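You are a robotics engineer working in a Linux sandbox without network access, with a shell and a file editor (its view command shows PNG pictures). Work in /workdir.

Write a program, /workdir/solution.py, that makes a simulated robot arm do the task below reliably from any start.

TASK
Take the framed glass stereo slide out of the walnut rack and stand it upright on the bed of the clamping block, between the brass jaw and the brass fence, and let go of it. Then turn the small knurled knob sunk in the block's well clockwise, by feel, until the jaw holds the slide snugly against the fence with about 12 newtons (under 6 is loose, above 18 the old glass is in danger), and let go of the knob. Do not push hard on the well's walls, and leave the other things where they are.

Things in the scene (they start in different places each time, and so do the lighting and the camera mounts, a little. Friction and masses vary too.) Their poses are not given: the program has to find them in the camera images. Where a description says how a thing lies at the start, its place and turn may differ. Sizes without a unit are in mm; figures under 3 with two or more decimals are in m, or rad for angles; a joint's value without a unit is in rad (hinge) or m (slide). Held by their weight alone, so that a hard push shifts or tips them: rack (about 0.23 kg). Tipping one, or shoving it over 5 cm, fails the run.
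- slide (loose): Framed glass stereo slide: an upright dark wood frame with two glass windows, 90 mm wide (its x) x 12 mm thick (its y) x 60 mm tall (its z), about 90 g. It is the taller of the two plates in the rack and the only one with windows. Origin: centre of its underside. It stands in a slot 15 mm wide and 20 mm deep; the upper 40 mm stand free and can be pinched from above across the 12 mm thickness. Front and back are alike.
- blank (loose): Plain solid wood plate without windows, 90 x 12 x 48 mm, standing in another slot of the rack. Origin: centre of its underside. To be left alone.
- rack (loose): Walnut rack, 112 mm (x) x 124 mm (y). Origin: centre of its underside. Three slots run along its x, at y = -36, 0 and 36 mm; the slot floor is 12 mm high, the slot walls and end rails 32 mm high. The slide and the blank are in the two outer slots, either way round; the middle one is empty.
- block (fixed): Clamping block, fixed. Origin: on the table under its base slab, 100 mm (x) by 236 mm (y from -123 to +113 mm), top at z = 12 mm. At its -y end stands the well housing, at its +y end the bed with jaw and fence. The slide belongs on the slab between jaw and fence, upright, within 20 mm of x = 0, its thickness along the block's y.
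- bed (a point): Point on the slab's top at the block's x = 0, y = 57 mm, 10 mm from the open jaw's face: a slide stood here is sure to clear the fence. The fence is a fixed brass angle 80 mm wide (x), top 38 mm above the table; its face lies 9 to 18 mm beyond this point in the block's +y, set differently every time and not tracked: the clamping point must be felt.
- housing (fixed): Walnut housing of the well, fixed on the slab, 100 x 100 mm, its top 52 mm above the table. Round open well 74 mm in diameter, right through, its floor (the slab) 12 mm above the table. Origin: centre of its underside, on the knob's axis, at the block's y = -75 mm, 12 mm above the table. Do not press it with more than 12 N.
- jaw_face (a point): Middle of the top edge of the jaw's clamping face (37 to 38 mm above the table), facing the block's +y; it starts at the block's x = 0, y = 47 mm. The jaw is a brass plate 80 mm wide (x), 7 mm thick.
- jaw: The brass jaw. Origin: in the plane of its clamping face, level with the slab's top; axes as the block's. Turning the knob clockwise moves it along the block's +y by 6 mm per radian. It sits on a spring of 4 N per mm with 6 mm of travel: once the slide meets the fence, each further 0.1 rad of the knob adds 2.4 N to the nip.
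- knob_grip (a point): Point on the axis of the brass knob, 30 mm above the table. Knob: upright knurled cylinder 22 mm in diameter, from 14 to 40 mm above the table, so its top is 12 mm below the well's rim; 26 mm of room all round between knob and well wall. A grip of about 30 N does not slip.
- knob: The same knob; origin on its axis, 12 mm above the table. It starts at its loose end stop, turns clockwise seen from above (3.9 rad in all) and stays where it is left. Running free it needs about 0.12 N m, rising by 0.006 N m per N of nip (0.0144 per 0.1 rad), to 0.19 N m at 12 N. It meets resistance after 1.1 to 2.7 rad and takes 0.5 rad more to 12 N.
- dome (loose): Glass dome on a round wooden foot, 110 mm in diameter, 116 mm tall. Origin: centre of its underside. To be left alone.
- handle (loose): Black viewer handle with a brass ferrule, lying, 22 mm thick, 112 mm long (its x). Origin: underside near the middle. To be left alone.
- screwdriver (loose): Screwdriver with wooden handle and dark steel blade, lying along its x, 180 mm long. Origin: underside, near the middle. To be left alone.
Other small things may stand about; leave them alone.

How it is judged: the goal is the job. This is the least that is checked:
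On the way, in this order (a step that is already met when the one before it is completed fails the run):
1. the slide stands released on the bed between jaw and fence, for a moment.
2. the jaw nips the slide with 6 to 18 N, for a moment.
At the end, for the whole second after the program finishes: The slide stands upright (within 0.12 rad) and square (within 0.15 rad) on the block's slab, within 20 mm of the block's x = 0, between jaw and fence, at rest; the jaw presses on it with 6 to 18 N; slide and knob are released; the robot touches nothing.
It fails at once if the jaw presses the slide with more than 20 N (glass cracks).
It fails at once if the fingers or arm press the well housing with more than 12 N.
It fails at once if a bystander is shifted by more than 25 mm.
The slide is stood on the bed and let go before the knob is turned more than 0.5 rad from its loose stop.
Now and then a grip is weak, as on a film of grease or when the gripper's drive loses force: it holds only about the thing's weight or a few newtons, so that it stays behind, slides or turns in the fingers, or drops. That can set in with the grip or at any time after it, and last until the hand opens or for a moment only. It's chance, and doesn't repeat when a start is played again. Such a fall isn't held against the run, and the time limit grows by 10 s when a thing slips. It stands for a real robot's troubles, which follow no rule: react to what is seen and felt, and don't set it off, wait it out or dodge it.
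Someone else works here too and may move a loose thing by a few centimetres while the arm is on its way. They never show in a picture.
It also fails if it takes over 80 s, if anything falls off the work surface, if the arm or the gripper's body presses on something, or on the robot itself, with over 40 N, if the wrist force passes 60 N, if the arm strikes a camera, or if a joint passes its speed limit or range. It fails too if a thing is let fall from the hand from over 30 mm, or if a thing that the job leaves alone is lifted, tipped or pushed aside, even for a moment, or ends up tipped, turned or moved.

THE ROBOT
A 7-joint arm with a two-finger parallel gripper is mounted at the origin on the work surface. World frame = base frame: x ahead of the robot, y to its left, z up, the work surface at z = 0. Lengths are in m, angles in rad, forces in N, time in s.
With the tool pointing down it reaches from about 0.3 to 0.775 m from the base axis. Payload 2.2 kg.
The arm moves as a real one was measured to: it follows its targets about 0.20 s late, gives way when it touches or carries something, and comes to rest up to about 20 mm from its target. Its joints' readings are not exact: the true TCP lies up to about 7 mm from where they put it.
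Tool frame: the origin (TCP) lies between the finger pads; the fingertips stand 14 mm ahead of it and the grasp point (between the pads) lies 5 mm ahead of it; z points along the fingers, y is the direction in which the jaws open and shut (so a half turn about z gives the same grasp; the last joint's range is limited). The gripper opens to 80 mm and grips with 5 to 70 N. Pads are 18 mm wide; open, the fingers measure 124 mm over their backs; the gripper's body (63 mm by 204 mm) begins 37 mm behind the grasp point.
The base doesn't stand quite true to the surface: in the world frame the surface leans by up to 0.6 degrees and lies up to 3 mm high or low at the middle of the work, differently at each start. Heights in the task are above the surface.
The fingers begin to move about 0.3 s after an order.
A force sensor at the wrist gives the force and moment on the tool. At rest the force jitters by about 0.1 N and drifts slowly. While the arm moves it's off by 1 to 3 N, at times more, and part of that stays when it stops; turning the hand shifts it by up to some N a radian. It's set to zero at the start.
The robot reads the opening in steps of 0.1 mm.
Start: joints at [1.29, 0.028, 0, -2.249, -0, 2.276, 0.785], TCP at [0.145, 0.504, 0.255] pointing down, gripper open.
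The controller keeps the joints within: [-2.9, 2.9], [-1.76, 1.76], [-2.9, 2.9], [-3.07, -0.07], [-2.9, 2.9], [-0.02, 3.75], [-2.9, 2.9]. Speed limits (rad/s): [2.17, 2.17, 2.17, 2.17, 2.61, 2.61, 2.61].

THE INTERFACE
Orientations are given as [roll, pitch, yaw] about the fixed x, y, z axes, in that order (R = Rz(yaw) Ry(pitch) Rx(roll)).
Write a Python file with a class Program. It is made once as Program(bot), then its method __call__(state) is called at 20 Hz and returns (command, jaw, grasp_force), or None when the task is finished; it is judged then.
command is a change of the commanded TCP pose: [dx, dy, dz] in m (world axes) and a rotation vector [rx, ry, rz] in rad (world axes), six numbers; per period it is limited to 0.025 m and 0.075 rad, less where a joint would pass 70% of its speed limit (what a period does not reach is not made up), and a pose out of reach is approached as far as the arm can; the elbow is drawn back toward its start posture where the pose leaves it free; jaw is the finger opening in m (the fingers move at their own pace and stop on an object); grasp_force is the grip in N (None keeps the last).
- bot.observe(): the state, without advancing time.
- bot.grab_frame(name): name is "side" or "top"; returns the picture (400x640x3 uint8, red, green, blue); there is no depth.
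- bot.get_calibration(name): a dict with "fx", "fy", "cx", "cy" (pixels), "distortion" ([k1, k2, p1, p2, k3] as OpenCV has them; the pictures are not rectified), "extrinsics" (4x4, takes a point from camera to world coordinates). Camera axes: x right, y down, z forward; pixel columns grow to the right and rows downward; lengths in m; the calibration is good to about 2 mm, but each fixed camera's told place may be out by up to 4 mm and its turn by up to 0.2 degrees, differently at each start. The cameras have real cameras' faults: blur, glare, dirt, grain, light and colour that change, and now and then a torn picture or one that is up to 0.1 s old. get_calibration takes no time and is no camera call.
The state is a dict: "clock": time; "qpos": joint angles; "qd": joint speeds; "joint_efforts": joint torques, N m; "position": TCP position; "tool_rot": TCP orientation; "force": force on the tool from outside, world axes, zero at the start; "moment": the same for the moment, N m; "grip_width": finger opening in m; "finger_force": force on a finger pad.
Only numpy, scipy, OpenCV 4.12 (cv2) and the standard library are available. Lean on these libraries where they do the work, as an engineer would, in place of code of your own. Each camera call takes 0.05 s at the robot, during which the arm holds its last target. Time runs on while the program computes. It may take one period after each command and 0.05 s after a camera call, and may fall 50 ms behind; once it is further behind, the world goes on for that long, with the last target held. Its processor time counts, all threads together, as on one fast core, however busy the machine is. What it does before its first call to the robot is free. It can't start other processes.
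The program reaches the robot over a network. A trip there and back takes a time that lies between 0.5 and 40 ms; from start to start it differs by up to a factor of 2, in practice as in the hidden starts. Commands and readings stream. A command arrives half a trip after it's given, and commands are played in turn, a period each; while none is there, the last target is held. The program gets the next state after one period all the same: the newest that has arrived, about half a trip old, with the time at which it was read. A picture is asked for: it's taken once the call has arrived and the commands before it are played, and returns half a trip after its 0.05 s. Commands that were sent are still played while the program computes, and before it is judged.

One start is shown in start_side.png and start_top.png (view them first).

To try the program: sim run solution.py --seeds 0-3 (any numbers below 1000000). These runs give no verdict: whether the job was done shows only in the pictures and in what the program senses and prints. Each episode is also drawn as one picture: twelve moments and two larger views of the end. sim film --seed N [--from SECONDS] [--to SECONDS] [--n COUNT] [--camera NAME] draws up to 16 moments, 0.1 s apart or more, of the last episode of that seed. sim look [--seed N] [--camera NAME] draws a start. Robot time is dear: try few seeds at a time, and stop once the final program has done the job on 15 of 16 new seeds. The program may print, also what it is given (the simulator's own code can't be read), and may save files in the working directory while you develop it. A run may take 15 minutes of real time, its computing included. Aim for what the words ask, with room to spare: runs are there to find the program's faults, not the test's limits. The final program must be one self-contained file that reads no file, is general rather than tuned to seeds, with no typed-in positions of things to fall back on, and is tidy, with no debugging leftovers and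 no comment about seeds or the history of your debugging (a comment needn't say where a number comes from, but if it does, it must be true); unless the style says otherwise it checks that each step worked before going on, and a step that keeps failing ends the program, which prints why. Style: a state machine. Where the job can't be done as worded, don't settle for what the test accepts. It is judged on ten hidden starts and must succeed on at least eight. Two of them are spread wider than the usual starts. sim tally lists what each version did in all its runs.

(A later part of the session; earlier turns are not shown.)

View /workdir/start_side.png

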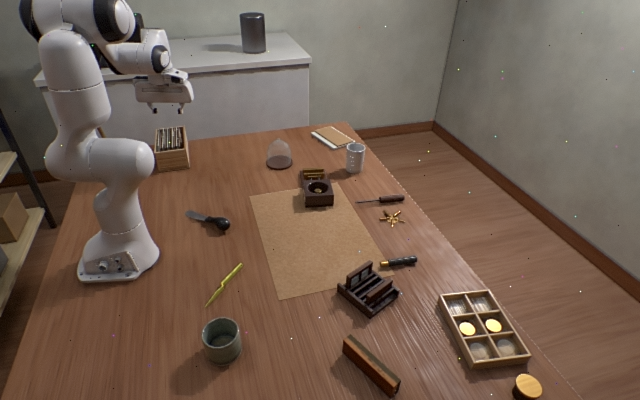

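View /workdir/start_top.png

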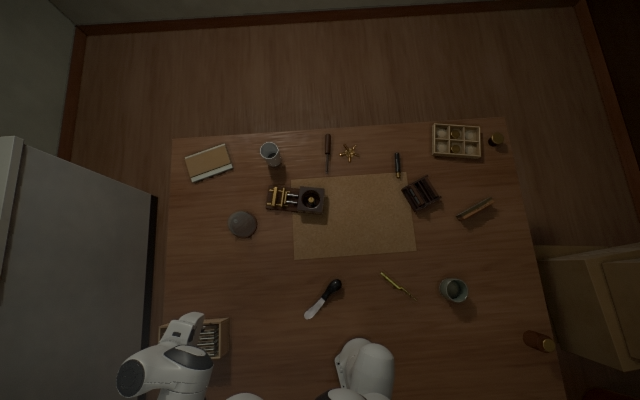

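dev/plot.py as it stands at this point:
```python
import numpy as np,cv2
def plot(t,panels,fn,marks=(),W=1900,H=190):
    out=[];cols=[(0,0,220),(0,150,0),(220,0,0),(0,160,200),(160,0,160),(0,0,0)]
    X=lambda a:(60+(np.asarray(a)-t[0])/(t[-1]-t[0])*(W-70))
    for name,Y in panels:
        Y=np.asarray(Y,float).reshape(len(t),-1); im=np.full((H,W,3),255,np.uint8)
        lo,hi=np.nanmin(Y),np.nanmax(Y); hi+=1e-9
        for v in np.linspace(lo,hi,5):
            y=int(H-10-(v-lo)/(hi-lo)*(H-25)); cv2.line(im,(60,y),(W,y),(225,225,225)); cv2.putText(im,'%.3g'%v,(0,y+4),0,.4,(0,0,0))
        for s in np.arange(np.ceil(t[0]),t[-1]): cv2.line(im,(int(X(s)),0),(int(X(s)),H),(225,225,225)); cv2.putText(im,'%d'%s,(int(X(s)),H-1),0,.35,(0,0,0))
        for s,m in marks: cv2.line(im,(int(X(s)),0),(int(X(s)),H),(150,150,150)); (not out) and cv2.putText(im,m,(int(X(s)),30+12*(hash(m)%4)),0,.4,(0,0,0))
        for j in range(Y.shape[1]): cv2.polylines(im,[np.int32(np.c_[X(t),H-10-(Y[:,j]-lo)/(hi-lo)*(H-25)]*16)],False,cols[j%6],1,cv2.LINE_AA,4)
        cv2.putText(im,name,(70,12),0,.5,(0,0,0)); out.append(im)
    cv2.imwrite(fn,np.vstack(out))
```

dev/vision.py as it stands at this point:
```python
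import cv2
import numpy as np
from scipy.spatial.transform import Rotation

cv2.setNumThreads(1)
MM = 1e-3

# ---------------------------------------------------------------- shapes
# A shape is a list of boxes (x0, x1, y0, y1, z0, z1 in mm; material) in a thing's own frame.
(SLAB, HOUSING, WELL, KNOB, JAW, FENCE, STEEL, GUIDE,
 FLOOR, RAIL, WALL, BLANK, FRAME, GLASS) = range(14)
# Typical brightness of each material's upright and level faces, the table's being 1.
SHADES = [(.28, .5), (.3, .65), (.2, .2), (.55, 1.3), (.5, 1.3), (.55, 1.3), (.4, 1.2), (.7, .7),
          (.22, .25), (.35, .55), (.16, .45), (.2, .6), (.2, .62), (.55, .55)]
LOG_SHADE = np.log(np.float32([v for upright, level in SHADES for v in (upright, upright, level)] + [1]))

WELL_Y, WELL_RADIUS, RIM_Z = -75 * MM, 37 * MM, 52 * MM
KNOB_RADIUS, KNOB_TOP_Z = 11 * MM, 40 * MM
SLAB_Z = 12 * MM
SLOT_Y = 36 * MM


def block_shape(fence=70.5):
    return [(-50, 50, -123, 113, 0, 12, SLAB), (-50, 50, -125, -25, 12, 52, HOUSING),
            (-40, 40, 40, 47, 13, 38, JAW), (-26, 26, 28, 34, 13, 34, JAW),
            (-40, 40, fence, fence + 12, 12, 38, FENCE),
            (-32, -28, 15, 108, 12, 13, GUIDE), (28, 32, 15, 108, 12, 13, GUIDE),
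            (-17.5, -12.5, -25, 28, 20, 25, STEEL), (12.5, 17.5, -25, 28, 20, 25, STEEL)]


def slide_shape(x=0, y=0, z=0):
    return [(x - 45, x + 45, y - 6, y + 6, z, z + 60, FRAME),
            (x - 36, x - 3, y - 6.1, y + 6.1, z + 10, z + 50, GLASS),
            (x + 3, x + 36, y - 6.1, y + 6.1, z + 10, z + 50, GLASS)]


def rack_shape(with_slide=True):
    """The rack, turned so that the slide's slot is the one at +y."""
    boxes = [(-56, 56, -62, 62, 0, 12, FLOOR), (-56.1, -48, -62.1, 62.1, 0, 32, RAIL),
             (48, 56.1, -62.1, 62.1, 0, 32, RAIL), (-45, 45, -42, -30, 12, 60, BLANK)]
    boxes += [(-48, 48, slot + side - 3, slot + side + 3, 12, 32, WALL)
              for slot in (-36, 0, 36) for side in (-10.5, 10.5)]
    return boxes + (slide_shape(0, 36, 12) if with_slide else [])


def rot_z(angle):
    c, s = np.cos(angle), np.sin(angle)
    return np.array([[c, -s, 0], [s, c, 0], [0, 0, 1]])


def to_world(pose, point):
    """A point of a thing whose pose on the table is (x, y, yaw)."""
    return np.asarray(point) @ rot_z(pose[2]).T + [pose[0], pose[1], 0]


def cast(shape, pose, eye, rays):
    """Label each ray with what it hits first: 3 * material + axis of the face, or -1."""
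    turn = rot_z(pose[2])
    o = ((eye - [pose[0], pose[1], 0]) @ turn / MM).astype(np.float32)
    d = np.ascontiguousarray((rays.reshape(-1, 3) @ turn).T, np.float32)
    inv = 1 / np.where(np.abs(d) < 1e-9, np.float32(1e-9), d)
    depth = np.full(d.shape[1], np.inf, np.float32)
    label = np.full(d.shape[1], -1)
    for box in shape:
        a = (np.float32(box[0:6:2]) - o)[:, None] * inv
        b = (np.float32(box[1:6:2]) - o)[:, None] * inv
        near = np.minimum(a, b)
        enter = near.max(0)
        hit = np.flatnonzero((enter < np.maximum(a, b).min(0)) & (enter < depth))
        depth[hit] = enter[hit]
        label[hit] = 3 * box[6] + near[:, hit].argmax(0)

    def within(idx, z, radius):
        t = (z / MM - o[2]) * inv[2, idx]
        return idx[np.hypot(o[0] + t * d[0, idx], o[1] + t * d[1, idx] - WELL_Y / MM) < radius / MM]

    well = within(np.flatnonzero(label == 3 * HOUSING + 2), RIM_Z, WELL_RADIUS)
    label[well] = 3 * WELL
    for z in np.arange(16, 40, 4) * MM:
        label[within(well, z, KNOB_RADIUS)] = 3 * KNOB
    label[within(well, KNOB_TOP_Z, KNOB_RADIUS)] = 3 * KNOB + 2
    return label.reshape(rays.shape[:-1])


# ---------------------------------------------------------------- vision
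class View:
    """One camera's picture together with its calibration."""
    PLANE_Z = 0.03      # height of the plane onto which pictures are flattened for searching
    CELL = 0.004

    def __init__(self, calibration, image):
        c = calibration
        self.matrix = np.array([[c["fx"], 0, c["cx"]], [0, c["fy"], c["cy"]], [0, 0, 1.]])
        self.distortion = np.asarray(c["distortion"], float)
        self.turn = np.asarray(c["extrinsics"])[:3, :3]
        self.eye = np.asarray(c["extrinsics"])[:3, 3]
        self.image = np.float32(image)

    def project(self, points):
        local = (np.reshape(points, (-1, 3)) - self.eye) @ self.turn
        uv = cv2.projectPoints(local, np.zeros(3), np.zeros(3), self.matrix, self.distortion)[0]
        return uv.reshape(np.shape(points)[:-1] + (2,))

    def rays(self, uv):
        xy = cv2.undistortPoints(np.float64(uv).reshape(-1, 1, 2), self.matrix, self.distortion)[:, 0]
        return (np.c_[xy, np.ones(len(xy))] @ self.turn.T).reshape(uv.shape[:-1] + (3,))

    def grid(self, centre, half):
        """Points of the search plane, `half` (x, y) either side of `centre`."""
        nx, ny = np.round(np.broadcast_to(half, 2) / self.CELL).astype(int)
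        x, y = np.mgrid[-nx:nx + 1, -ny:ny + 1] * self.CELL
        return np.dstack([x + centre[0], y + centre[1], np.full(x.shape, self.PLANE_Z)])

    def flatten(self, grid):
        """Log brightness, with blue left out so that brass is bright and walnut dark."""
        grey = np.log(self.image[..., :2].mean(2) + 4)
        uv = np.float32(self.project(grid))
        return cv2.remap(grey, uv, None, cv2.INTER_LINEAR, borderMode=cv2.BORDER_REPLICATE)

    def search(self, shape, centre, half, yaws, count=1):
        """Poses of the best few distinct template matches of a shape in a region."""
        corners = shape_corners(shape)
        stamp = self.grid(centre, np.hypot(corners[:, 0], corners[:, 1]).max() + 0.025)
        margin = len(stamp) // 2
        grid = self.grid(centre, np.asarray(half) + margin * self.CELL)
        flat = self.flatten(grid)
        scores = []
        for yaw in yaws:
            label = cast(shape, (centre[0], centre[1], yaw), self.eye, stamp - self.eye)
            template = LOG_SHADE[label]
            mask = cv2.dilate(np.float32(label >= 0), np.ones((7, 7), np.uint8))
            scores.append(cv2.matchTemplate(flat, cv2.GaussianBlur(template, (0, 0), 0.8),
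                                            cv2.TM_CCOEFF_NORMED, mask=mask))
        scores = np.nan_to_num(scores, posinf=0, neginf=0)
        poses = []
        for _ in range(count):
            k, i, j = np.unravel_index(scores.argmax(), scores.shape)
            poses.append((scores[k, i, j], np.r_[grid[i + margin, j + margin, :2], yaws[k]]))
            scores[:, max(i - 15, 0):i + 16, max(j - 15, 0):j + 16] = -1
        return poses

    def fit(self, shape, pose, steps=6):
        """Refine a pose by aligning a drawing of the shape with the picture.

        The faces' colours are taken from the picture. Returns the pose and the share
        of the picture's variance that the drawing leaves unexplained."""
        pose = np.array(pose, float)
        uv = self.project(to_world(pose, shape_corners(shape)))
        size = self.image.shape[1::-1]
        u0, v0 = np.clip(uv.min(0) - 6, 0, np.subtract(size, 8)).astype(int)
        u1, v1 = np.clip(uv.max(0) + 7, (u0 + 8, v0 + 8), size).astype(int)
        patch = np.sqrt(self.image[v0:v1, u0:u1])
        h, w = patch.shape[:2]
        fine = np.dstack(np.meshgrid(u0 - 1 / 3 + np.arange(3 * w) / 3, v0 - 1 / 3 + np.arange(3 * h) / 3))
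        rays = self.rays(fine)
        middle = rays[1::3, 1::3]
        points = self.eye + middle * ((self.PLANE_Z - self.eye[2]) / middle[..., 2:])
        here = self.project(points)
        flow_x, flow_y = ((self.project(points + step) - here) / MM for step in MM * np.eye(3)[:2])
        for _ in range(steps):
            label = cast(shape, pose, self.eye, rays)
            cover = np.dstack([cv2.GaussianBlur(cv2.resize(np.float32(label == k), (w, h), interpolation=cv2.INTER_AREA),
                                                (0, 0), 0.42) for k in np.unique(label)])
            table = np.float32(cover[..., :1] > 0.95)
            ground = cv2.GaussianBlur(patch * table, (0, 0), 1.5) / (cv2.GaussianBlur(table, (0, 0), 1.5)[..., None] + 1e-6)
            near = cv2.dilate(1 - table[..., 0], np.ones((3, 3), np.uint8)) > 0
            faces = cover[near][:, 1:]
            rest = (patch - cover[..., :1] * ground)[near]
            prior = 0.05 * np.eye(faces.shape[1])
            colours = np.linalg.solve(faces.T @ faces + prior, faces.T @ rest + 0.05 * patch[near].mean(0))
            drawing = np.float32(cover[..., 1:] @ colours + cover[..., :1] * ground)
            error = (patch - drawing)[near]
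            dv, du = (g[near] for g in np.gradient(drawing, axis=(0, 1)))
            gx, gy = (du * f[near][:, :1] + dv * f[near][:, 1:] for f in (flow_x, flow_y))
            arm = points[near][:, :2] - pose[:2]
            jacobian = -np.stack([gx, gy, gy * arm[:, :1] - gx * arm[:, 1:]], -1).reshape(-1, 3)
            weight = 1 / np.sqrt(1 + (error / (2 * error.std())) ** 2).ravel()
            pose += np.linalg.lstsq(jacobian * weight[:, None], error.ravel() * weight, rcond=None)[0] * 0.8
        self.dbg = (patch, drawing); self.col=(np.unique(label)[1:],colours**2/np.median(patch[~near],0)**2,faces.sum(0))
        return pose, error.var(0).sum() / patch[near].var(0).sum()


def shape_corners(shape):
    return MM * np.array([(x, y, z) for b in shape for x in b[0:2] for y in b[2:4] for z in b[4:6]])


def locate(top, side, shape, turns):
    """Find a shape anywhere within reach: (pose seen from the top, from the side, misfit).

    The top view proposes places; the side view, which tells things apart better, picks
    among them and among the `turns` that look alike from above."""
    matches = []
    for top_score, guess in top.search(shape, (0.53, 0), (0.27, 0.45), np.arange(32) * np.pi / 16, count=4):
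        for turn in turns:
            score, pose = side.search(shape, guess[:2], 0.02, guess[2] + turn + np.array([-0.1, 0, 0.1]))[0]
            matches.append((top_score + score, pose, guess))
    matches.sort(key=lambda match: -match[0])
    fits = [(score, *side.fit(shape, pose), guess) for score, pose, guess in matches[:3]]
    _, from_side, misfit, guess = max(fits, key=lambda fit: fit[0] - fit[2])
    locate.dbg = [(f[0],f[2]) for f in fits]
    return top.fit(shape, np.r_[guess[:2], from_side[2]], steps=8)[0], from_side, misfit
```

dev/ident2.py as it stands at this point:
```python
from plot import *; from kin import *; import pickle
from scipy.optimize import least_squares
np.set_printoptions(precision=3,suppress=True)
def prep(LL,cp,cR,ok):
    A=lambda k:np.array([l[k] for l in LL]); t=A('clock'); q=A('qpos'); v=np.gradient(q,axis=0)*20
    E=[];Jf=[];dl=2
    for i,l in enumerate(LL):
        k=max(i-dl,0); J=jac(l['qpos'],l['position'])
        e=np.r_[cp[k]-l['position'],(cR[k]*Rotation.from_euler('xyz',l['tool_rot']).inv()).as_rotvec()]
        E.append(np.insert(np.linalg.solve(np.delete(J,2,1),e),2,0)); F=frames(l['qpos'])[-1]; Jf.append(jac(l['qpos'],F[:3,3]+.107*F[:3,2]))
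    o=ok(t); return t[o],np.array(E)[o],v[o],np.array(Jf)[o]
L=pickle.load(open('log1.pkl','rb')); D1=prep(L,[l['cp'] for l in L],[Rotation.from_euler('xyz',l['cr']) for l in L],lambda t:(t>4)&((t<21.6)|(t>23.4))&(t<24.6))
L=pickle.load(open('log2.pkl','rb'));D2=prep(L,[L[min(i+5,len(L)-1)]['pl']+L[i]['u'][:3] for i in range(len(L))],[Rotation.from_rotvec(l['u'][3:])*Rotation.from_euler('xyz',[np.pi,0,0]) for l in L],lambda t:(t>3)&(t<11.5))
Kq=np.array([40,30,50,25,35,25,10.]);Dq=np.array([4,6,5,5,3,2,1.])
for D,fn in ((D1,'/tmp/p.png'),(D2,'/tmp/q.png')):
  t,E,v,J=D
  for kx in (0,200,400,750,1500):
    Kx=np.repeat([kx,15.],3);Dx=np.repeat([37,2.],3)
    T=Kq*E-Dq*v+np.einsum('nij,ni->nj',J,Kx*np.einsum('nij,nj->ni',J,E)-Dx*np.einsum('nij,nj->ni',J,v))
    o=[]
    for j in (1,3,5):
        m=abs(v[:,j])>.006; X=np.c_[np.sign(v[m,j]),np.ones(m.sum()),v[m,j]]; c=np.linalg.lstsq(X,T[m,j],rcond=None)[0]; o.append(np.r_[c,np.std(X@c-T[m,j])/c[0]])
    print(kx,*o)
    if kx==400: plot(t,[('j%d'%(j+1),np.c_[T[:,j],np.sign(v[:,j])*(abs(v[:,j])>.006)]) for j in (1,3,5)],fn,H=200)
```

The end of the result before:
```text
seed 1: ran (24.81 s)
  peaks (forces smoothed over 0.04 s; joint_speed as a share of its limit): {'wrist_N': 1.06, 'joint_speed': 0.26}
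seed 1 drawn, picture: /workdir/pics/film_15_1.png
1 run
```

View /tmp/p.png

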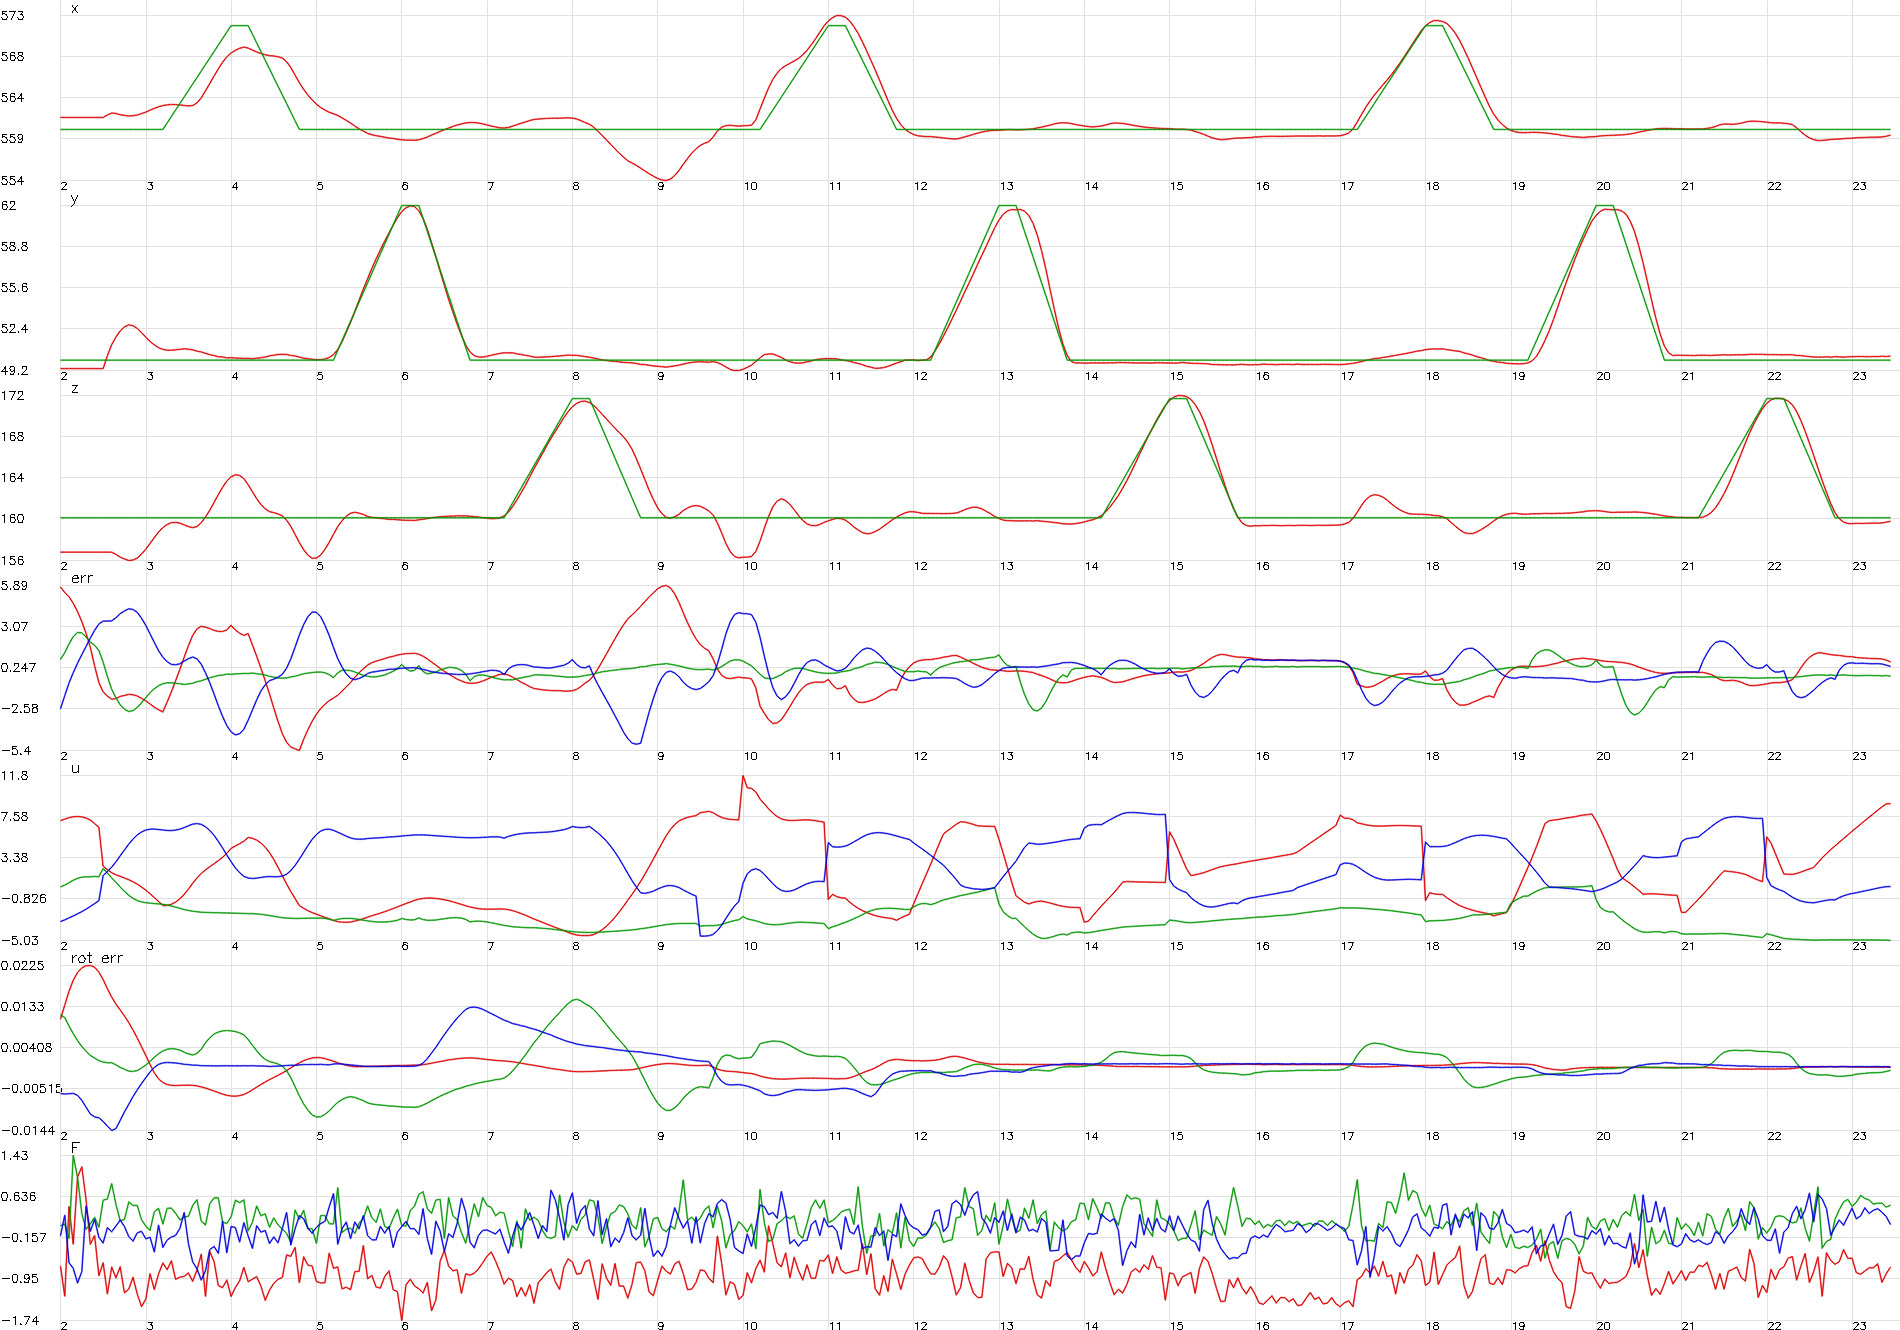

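```bash
cd /workdir/dev; python3 - <<'E'
s=open('vision.py').read()
s=s.replace("""        self.dbg = (patch, drawing); self.col=(np.unique(label)[1:],colours**2/np.median(patch[~near],0)**2,faces.sum(0))\n""","")
s=s.replace("    locate.dbg = [(f[0],f[2]) for f in fits]\n","")
s=s.replace("""        self.image = np.float32(image)
""","""        self.image = np.float32(image)
        self.clear = np.ones(image.shape[:2], np.uint8)

    def hide(self, shape, position, rotation):
        \"\"\"Disregard the pixels covered by a shape at the given place.\"\"\"
        for box in shape:
            uv = self.project(rotation.apply(shape_corners([box])) + position)
            cv2.fillConvexPoly(self.clear, cv2.convexHull(np.int32(uv.round())), 0)
""")
s=s.replace("""        uv = np.float32(self.project(grid))
        return cv2.remap(grey, uv, None, cv2.INTER_LINEAR, borderMode=cv2.BORDER_REPLICATE)
""","""        uv = np.float32(self.project(grid))
        flat = cv2.remap(grey, uv, None, cv2.INTER_LINEAR, borderMode=cv2.BORDER_REPLICATE)
        flat[cv2.remap(self.clear, uv, None, cv2.INTER_NEAREST) == 0] = flat.mean()
        return flat
""")
s=s.replace("""        h, w = patch.shape[:2]
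""","""        clear = self.clear[v0:v1, u0:u1] > 0
        h, w = clear.shape
""")
s=s.replace("np.float32(cover[..., :1] > 0.95)","np.float32((cover[..., :1] > 0.95) & clear[..., None])")
s=s.replace("near = cv2.dilate(1 - table[..., 0], np.ones((3, 3), np.uint8)) > 0","near = clear & (cv2.dilate(np.uint8(cover[..., 0] <= 0.95), np.ones((3, 3), np.uint8)) > 0)")
s=s.replace('''

def shape_corners''','''
    def evidence(self, with_part, without_part, pose):
        """How much better the picture correlates with a shape that has a part than with one
        that lacks it, judged where the two differ."""
        uv = self.project(to_world(pose, shape_corners(with_part)))
        (u0, v0), (u1, v1) = np.clip([uv.min(0) - 3, uv.max(0) + 4], 0, self.image.shape[1::-1]).astype(int)
        rays = self.rays(np.dstack(np.meshgrid(np.arange(u0, u1), np.arange(v0, v1))))
        labels = [cast(shape, pose, self.eye, rays) for shape in (with_part, without_part)]
        where = cv2.dilate(np.uint8(labels[0] != labels[1]), np.ones((5, 5), np.uint8)) & self.clear[v0:v1, u0:u1]
        seen = np.log(self.image[v0:v1, u0:u1, :2].mean(2) + 4)[where > 0]
        fits = [np.corrcoef(seen, cv2.GaussianBlur(LOG_SHADE[label], (0, 0), 0.6)[where > 0])[0, 1] for label in labels]
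        return fits[0] - fits[1]


def shape_corners''')
open('vision.py','w').write(s)
E
cat > arm.py <<'E'


# ---------------------------------------------------------------- arm
DT = 0.05
FINGERTIP = 14 * MM         # ahead of the TCP
SENSOR_LEVER = 0.22         # from the wrist sensor to the fingertips
# Fingers, gripper body and wrist in the tool frame, with a margin, for masking pictures.
HAND_SHAPE = [(-18, 18, -50, 50, -40, 22, None), (-42, 42, -112, 112, -110, -24, None),
              (-65, 65, -65, 65, -300, -100, None)]


def pointing_down(yaw):
    return Rotation.from_euler("xyz", [np.pi, 0, yaw])


def wrap(angle, period=2 * np.pi):
    return (angle + period / 2) % period - period / 2


class Arm:
    """Makes the soft, sticky arm follow a target pose, and offers moves built on that.

    Joint friction is fed forward through a model of the arm's stiffness, and a gentle PI
    loop takes up the rest. Moves are generators that yield once per period."""
    LINKS = [(0, .333, 0), (0, 0, -np.pi / 2), (0, .316, np.pi / 2), (.0825, 0, np.pi / 2),
             (-.0825, .384, -np.pi / 2), (0, 0, np.pi / 2), (.088, 0, np.pi / 2)]   # a, d, alpha
    FLANGE = 0.107
    JOINT_STIFFNESS = np.diag([40., 30, 50, 25, 35, 25, 10])
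    FLANGE_STIFFNESS = np.diag([400., 400, 400, 15, 15, 15])
    FRICTION = np.array([.25, .93, .25, .76, .25, .5, .34])
    LAG = 5                 # periods from a target to the reading that shows it
    GAIN_P = 0.35 * np.array([1, 1, 1, .5, .5, .5])
    GAIN_I = 1.8 * np.array([1, 1, 1, .5, .5, .5])
    ERROR_CAP = np.array([8 * MM] * 3 + [0.03] * 3)

    def __init__(self, state):
        self.wrenches = deque(maxlen=8)
        self.sense(state)
        self.target, self.target_rotation = self.position.copy(), self.rotation
        self.trail = deque([(self.target, self.rotation)] * (self.LAG + 1), maxlen=self.LAG + 1)
        self.sent = (self.target, self.rotation)
        self.integral, self.friction_sign = np.zeros(6), np.zeros(7)
        self.zero = np.zeros(6)
        self.feedback = np.ones(6)      # 0 on the axes where the arm is to give way
        self.jaw, self.grip_force = self.width, 20.0

    def sense(self, state):
        self.state = state
        self.position = np.array(state["position"])
        self.rotation = Rotation.from_euler("xyz", state["tool_rot"])
        self.width = state["grip_width"]
        self.wrenches.append(np.r_[state["force"], state["moment"]])

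    def tare(self):
        self.zero = np.mean(self.wrenches, 0)

    @property
    def force(self):
        """Force on the fingertips since taring; sideways, the moments show it with less noise."""
        w = self.wrenches[-1] - self.zero
        return np.array([-w[4] / SENSOR_LEVER, w[3] / SENSOR_LEVER, w[2]])

    @property
    def torque(self):
        """Moment about the vertical since taring."""
        return self.wrenches[-1][5] - self.zero[5]

    def jacobians(self):
        """Jacobians at the TCP and at the flange."""
        frame, axes, origins = np.eye(4), [], []
        for (a, d, alpha), q in zip(self.LINKS, self.state["qpos"]):
            c, s, ca, sa = np.cos(q), np.sin(q), np.cos(alpha), np.sin(alpha)
            frame = frame @ [[c, -s, 0, a], [s * ca, c * ca, -sa, -d * sa], [s * sa, c * sa, ca, d * ca], [0, 0, 0, 1]]
            axes.append(frame[:3, 2])
            origins.append(frame[:3, 3])
        return [np.hstack([np.cross(axes, point - np.array(origins)), axes]).T
                for point in (self.position, origins[-1] + self.FLANGE * axes[-1])]

    @staticmethod
    def difference(a, b):
        return np.r_[a[0] - b[0], (a[1] * b[1].inv()).as_rotvec()]

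    def command(self):
        goal = (self.target.copy(), self.target_rotation)
        step = self.difference(goal, self.trail[-1])
        self.trail.append(goal)
        error = self.difference(self.trail[0], (self.position, self.rotation))
        error = np.clip(error, -self.ERROR_CAP, self.ERROR_CAP) * self.feedback
        speed = np.linalg.norm(goal[0] - self.trail[0][0]) / (self.LAG * DT)
        self.integral += self.GAIN_I * DT * error / (1 + (speed / 0.1) ** 2)
        self.integral = np.clip(self.integral, -3 * self.ERROR_CAP, 3 * self.ERROR_CAP)

        tcp, flange = self.jacobians()
        self.friction_sign = np.clip(self.friction_sign + np.linalg.pinv(tcp) @ (step + DT * error) / 1e-3, -1, 1)
        stiffness = self.JOINT_STIFFNESS + flange.T @ self.FLANGE_STIFFNESS @ flange
        lead = self.integral + self.GAIN_P * error + tcp @ np.linalg.solve(stiffness, self.FRICTION * self.friction_sign)

        change = self.difference((goal[0] + lead[:3], Rotation.from_rotvec(lead[3:]) * goal[1]), self.sent)
        change /= max(1, np.linalg.norm(change[:3]) / 0.024, np.linalg.norm(change[3:]) / 0.072)
        self.sent = (self.sent[0] + change[:3], Rotation.from_rotvec(change[3:]) * self.sent[1])
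        return change, self.jaw, self.grip_force

    def halt(self):
        """Make the present position the target."""
        self.target = self.position.copy()
        self.trail.extend([(self.position.copy(), self.target_rotation)] * self.LAG + [self.trail[-1]])

    def wait(self, seconds):
        for _ in range(round(seconds / DT)):
            yield

    def move(self, position, rotation=None, speed=0.3, until=None):
        """Move smoothly to a pose. Returns True if `until` cut the move short."""
        start, start_rotation = self.target.copy(), self.target_rotation
        way = np.asarray(position) - start
        turn = np.zeros(3) if rotation is None else (rotation * start_rotation.inv()).as_rotvec()
        distance = np.linalg.norm(way)
        seconds = max(1.5 * distance / speed, 1.5 * np.linalg.norm(turn) / 1.35, np.sqrt(6 * distance / 1.2), DT)
        for u in np.linspace(0, 1, int(np.ceil(seconds / DT)) + 1)[1:]:
            if until and until():
                self.halt()
                return True
            u = u * u * (3 - 2 * u)
            self.target = start + u * way
            self.target_rotation = Rotation.from_rotvec(u * turn) * start_rotation
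            yield
        return False

    def move_up(self, z, **options):
        return (yield from self.move([*self.target[:2], z], **options))

    def settle(self, tolerance=1 * MM, timeout=1.2):
        """Wait for the arm to arrive, as seen from above."""
        yield from self.wait(self.LAG * DT)
        for _ in range(round(timeout / DT)):
            if np.linalg.norm((self.position - self.target)[:2]) < tolerance:
                return
            yield

    def probe(self, direction, distance, speed, threshold):
        """Advance until something pushes back; returns where that was, or None."""
        direction = np.asarray(direction, float)
        end = self.target + distance * direction
        for _ in range(int(distance / speed / DT) + self.LAG + 2):
            if -self.force @ direction > threshold:
                self.halt()
                return self.position.copy()
            self.target = self.target + direction * min(speed * DT, (end - self.target) @ direction)
            yield
        return None

    def set_fingers(self, opening, force=None):
        """Order an opening and wait until the fingers have stopped."""
        self.jaw, self.grip_force = opening, force or self.grip_force
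        yield from self.wait(0.4)
        widths = deque(maxlen=4)
        for _ in range(30):
            widths.append(self.width)
            if len(widths) == widths.maxlen and np.ptp(widths) < 0.25 * MM:
                return
            yield
E
cat > task.py <<'E'


# ---------------------------------------------------------------- the job
DOWN = np.array([0., 0, -1])
TRAVEL_Z = 0.165            # TCP height above the table that clears everything on it
SLIDE_GRIP_Z = 46 * MM + FINGERTIP
SLIDE_THICKNESS = 12 * MM
KNOB_GRIP_Z = 27 * MM + FINGERTIP
KNOB_OPENING = 30 * MM
BED_Y = 57.5 * MM
MAX_MISFIT = 0.33


class Failure(Exception):
    """A step that cannot be completed."""


class Program:
    """The state machine. Each state is a generator that runs its step, checks the outcome
    and returns the next state."""

    def __init__(self, bot):
        self.bot = bot
        self.arm = None
        self.visits = Counter()
        self.machine = self.run()

    def __call__(self, state):
        if self.arm is None:
            self.arm = Arm(state)
        self.arm.sense(state)
        try:
            next(self.machine)
        except StopIteration:
            return None
        return self.arm.command()

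    def run(self):
        state = self.survey
        try:
            while state:
                self.visits[state.__name__] += 1
                if self.visits[state.__name__] > 5:
                    raise Failure(f"'{state.__name__}' keeps failing")
                print(f"{self.arm.state['clock']:5.1f} s  {state.__name__}")
                state = yield from state()
            print("Done: the slide is clamped.")
        except Failure as failure:
            print(f"Giving up: {failure}")

    # ------------------------------------------------------------ helpers
    def look(self, name, frames=3):
        view = View(self.bot.get_calibration(name), np.median([self.bot.grab_frame(name) for _ in range(frames)], 0))
        view.hide(HAND_SHAPE, self.arm.position, self.arm.rotation)
        return view

    def on_block(self, x, y, z):
        return to_world(self.block, [x, y, z + self.table_z])

    @staticmethod
    def grip_rotation(pose):
        """Fingers closing along a thing's y, with the last joint well inside its range."""
        middle = np.arctan2(pose[1], pose[0]) + 0.3
        return pointing_down(middle + wrap(pose[2] - middle, np.pi))

    def bumped(self):
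        force = self.arm.force
        return force[2] > 4 or np.hypot(force[0], force[1]) > 3

    def slide_lost(self):
        return self.arm.width < SLIDE_THICKNESS - 4 * MM

    # ------------------------------------------------------------ states
    def survey(self):
        """Find block and rack in both cameras."""
        top, side = self.look("top"), self.look("side")
        self.block_top, self.block_side, block_misfit = locate(top, side, block_shape(), [0])
        self.rack_top, self.rack_side, rack_misfit = locate(top, side, rack_shape(), np.arange(4) * np.pi / 2)
        yield
        if max(block_misfit, rack_misfit) > MAX_MISFIT:
            print(f"poor match: block {block_misfit:.2f}, rack {rack_misfit:.2f}")
            return self.survey
        self.block, self.table_z = (self.block_top + self.block_side) / 2, 0.0
        return self.feel_block

    def feel_block(self):
        """Touch the knob's top and the well's wall to learn where the arm finds the block."""
        arm = self.arm
        arm.jaw = 0.0
        yield from arm.move(self.on_block(0, WELL_Y, TRAVEL_Z), self.grip_rotation(self.block), speed=0.4)
        yield from arm.move(self.on_block(0, WELL_Y, RIM_Z + FINGERTIP + 6 * MM))
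        yield from arm.wait(0.4)
        arm.tare()
        touch = yield from arm.probe(DOWN, 32 * MM, 0.015, 2.5)
        if touch is None or abs(touch[2] - FINGERTIP - KNOB_TOP_Z) > 11 * MM:
            yield from arm.move_up(TRAVEL_Z)
            return self.feel_block
        self.table_z = touch[2] - FINGERTIP - KNOB_TOP_Z
        centre = touch + [0, 0, 4.5 * MM]
        yield from arm.move(centre)
        yield from arm.wait(0.2)
        for axis in rot_z(self.block[2]).T[1::-1]:
            walls = []
            for direction in (axis, -axis):
                start = walls[0] + 40 * MM * direction if walls else centre + 10 * MM * direction
                yield from arm.move([*start[:2], centre[2]], speed=0.07)
                wall = yield from arm.probe(direction, 30 * MM, 0.016, 1.5)
                if wall is None:
                    yield from arm.move_up(TRAVEL_Z)
                    return self.feel_block
                walls.append(wall)
            centre = centre + axis * ((np.mean(walls, 0) - centre) @ axis)
            print("span", (walls[0] - walls[1]) @ axis)
            yield from arm.move(centre, speed=0.1)
        self.block[:2] += (centre - self.on_block(0, WELL_Y, 0))[:2]
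        self.top_offset, self.side_offset = (
            np.r_[(centre - to_world(pose, [0, WELL_Y, 0]))[:2], 0] for pose in (self.block_top, self.block_side))
        self.rack = 0.65 * (self.rack_top + self.top_offset) + 0.35 * (self.rack_side + self.side_offset)
        print("offsets", self.top_offset * 1e3, self.side_offset * 1e3, self.table_z * 1e3)
        yield from arm.move_up(self.table_z + 0.125)
        return self.approach_slide

    def approach_slide(self):
        """Hover over the slide and see whether the rack is still where it was."""
        arm = self.arm
        arm.jaw = 40 * MM
        yield from arm.move(to_world(self.rack, [0, SLOT_Y, self.table_z + 0.115]), self.grip_rotation(self.rack))
        yield from arm.wait(0.3)
        side = self.look("side", 2)
        guess = side.search(rack_shape(), self.rack_side[:2], 0.07, self.rack_side[2] + np.linspace(-0.4, 0.4, 9))[0][1]
        pose, misfit = min((side.fit(rack_shape(), start) for start in (self.rack_side, guess)), key=lambda fit: fit[1])
        print("relook", (pose - self.rack_side) * 1e3, misfit)
        yield
        if misfit > MAX_MISFIT:
            return self.find_slide
        shift = pose - self.rack_side
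        if np.linalg.norm(shift * [1, 1, 0.06]) > 2.5 * MM:
            self.rack, self.rack_side = self.rack + shift, pose
            return self.approach_slide
        return self.grip_slide

    def find_slide(self):
        raise Failure("slide lost")
        yield

    def grip_slide(self):
        arm = self.arm
        yield from arm.wait(0.2)
        arm.tare()
        blocked = yield from arm.move_up(self.table_z + SLIDE_GRIP_Z, speed=0.06, until=self.bumped)
        if not blocked:
            yield from arm.settle()
            yield from arm.set_fingers(0.0, 35)
            if abs(arm.width - SLIDE_THICKNESS) < 2 * MM:
                return self.lift_slide
        yield from arm.set_fingers(40 * MM)
        yield from arm.move_up(self.table_z + 0.115)
        return self.approach_slide

    def lift_slide(self):
        arm = self.arm
        yield from arm.move_up(self.table_z + SLIDE_GRIP_Z + 70 * MM, speed=0.09, until=self.slide_lost)
        if self.slide_lost():
            arm.jaw = 40 * MM
            yield from arm.move_up(self.table_z + 0.115)
            return self.approach_slide
        return self.carry_slide

    def carry_slide(self):
        arm = self.arm
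        yield from arm.move(self.on_block(0, BED_Y, SLIDE_GRIP_Z + 70 * MM), self.grip_rotation(self.block),
                            until=self.slide_lost)
        return self.find_slide if self.slide_lost() else self.lower_slide

    def lower_slide(self):
        """Lower the slide into the gap, trying to either side if it lands on jaw or fence."""
        arm = self.arm
        seated_z = self.table_z + SLIDE_GRIP_Z
        yield from arm.move_up(seated_z + 52 * MM)
        yield from arm.settle()
        arm.tare()
        landings = []
        for offset in np.array([0, 3, -3, 6, -6, 0]) * MM:
            yield from arm.move([*self.on_block(0, BED_Y + offset, 0)[:2], arm.target[2]])
            touch = yield from arm.probe(DOWN, arm.target[2] - seated_z + 6 * MM, 0.025, 3)
            if self.slide_lost():
                return self.release_slide
            height = arm.position[2] - seated_z
            print("landing", offset, height, touch)
            landings.append(height)
            if height < 18 * MM or height < max(landings) - 18 * MM:
                return self.release_slide
            yield from arm.move_up(max(arm.position[2], seated_z + 26 * MM) + 6 * MM)
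        raise Failure("the slide does not go in between jaw and fence")

    def release_slide(self):
        arm = self.arm
        yield from arm.set_fingers(KNOB_OPENING)
        yield from arm.move_up(self.table_z + 0.135, speed=0.12)
        yield from arm.wait(0.2)
        side = self.look("side", 2)
        evidence = side.evidence(block_shape() + slide_shape(0, 58, 12), block_shape(), self.block_side)
        print("evidence", evidence)
        yield
        return self.grip_knob if evidence > 0 else self.find_slide

    def grip_knob(self):
        arm = self.arm
        arm.jaw = KNOB_OPENING
        above = self.on_block(0, WELL_Y, 0.105)
        yield from arm.move(above, pointing_down(np.arctan2(above[1], above[0]) + 1.9))
        yield from arm.move_up(self.table_z + RIM_Z + FINGERTIP + 3 * MM)
        yield from arm.settle()
        arm.tare()
        touch = yield from arm.probe(DOWN, arm.target[2] - self.table_z - KNOB_GRIP_Z, 0.02, 2.5)
        if touch is not None:
            yield from arm.move_up(above[2])
            return self.grip_knob
        yield from arm.wait(0.2)
        arm.tare()
        arm.feedback[:3] = 0
        yield from arm.set_fingers(0.0, 45)
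        print("knob", arm.width, arm.force)
        return self.turn_knob

    def turn_knob(self):
        arm = self.arm
        torques = []
        for i in range(170):
            arm.target_rotation = Rotation.from_rotvec([0, 0, -0.4 * DT]) * arm.target_rotation
            torques.append(arm.torque)
            if i > 55 and np.mean(torques[-5:]) > np.mean(torques[20:55]) + 0.05:
                break
            yield
        yield from arm.wait(0.8)
        return self.release_knob

    def release_knob(self):
        arm = self.arm
        yield from arm.set_fingers(KNOB_OPENING)
        arm.feedback[:] = 1
        yield from arm.move_up(self.table_z + 0.12, speed=0.08)
        yield from arm.wait(0.3)
E
cat > dbg.py <<'E'


import pickle, time, os, builtins
_P = Program
class Program(_P):
    def __init__(s, bot):
        super().__init__(bot); s.L=[]; s.views=[]
    def look(s,name,frames=3):
        v=super().look(name,frames); s.views.append(dict(name=name,cal=s.bot.get_calibration(name),im=np.uint8(v.image),clear=v.clear,t=s.arm.state['clock'],tag=s.tag(),pos=s.arm.position,rot=s.arm.rotation)); return v
    def tag(s):
        g=s.machine.gi_yieldfrom if not s.machine.gi_running else None
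        if g is not None: s._t=g.__name__
        return getattr(s,'_t','')
    def __call__(s, st):
        try: r=super().__call__(st)
        except Exception:
            import traceback; print(traceback.format_exc()); r=None
        a=s.arm; s.L.append(dict(st,ref=a.trail[0][0],F=a.force,T=a.torque,tag=s.tag(),jaw=a.jaw))
        if r is None or st['clock']>79 and len(s.L)%20==0:
            if not hasattr(s,'fn'): s.fn='/workdir/logs/%d.pkl'%(time.time()*1000%1e9); print(s.fn)
            pickle.dump(dict(L=s.L,views=s.views,vars={k:v for k,v in vars(s).items() if isinstance(v,(np.ndarray,float))}),open(s.fn,'wb'))
        return r
E
cat > build.sh <<'E'
cd /workdir/dev; (cat head.py; sed '1,/^MM = /d' vision.py; cat arm.py task.py) > ../solution.py; cat ../solution.py dbg.py > run.py
E
cat > head.py <<'E'
"""Stand the stereo slide in the clamping block and clamp it by turning the knob."""
from collections import Counter, deque

import cv2
import numpy as np
from scipy.spatial.transform import Rotation

cv2.setNumThreads(1)
MM = 1e-3
E
cat > pl.py <<'E'
from plot import *; import pickle,sys,glob,os
fn=sys.argv[1] if sys.argv[1]!='last' else max(glob.glob('/workdir/logs/*'),key=os.path.getmtime)
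L=pickle.load(open(fn if '/' in fn else f'/workdir/logs/{fn}.pkl','rb'))['L']
if len(sys.argv)>2: L=[l for l in L if float(sys.argv[2])<l['clock']<float(sys.argv[3])]
A=lambda k:np.array([l[k] for l in L]); t=A('clock')
M=[(b['clock'],b['tag']) for a,b in zip(L,L[1:]) if a['tag']!=b['tag']]
plot(t,[('z',np.clip(A('position')[:,2]*1e3,0,170)),('err',np.clip((A('position')-A('ref'))*1e3,-8,8)),('F',A('F')),('Fraw',A('force')),('T',A('T')),('width,jaw,ff',np.c_[A('grip_width')*1e3,A('jaw')*1e3,A('finger_force')].clip(0,50)),('q7',A('qpos')[:,6])],'/tmp/p.png',M)
E
mkdir -p ../logs; sh build.sh; cd ..; sim run dev/run.py --seeds 0; cd dev; python3 pl.py last
```

View /tmp/p.png

```text
seed 0: ran (46.83 s, 1.02 s of it while the program computed)
  peaks (forces smoothed over 0.04 s; joint_speed as a share of its limit): {'wrist_N': 7.03, 'joint_speed': 0.54}
  printed:
      0.0 s  survey
      1.5 s  feel_block
    span 0.041834793436639796
    span 0.052216226643016984
    offsets [-0.87130347 -7.4861123   0.        ] [ 4.02752192 -6.25056744  0.        ] 4.32765167360289
     13.5 s  approach_slide
    relook [ 0.31147803  0.78291813 -1.70479084] 0.15576446
     16.0 s  grip_slide
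     18.7 s  lift_slide
     19.9 s  carry_slide
     22.5 s  lower_slide
    landing 0.0 0.0013425971911273094 [0.56505774 0.22208281 0.06567025]
     25.6 s  release_slide
    evidence 0.465240686569858
     27.8 s  grip_knob
    knob 0.021216 [-3.41783164 -0.89529135  5.01201144]
     34.0 s  turn_knob
     43.0 s  release_knob
    Done: the slide is clamped.
    /workdir/logs/219331218.pkl
seed 0 drawn, picture: /workdir/pics/film_16_0.png
1 run
```

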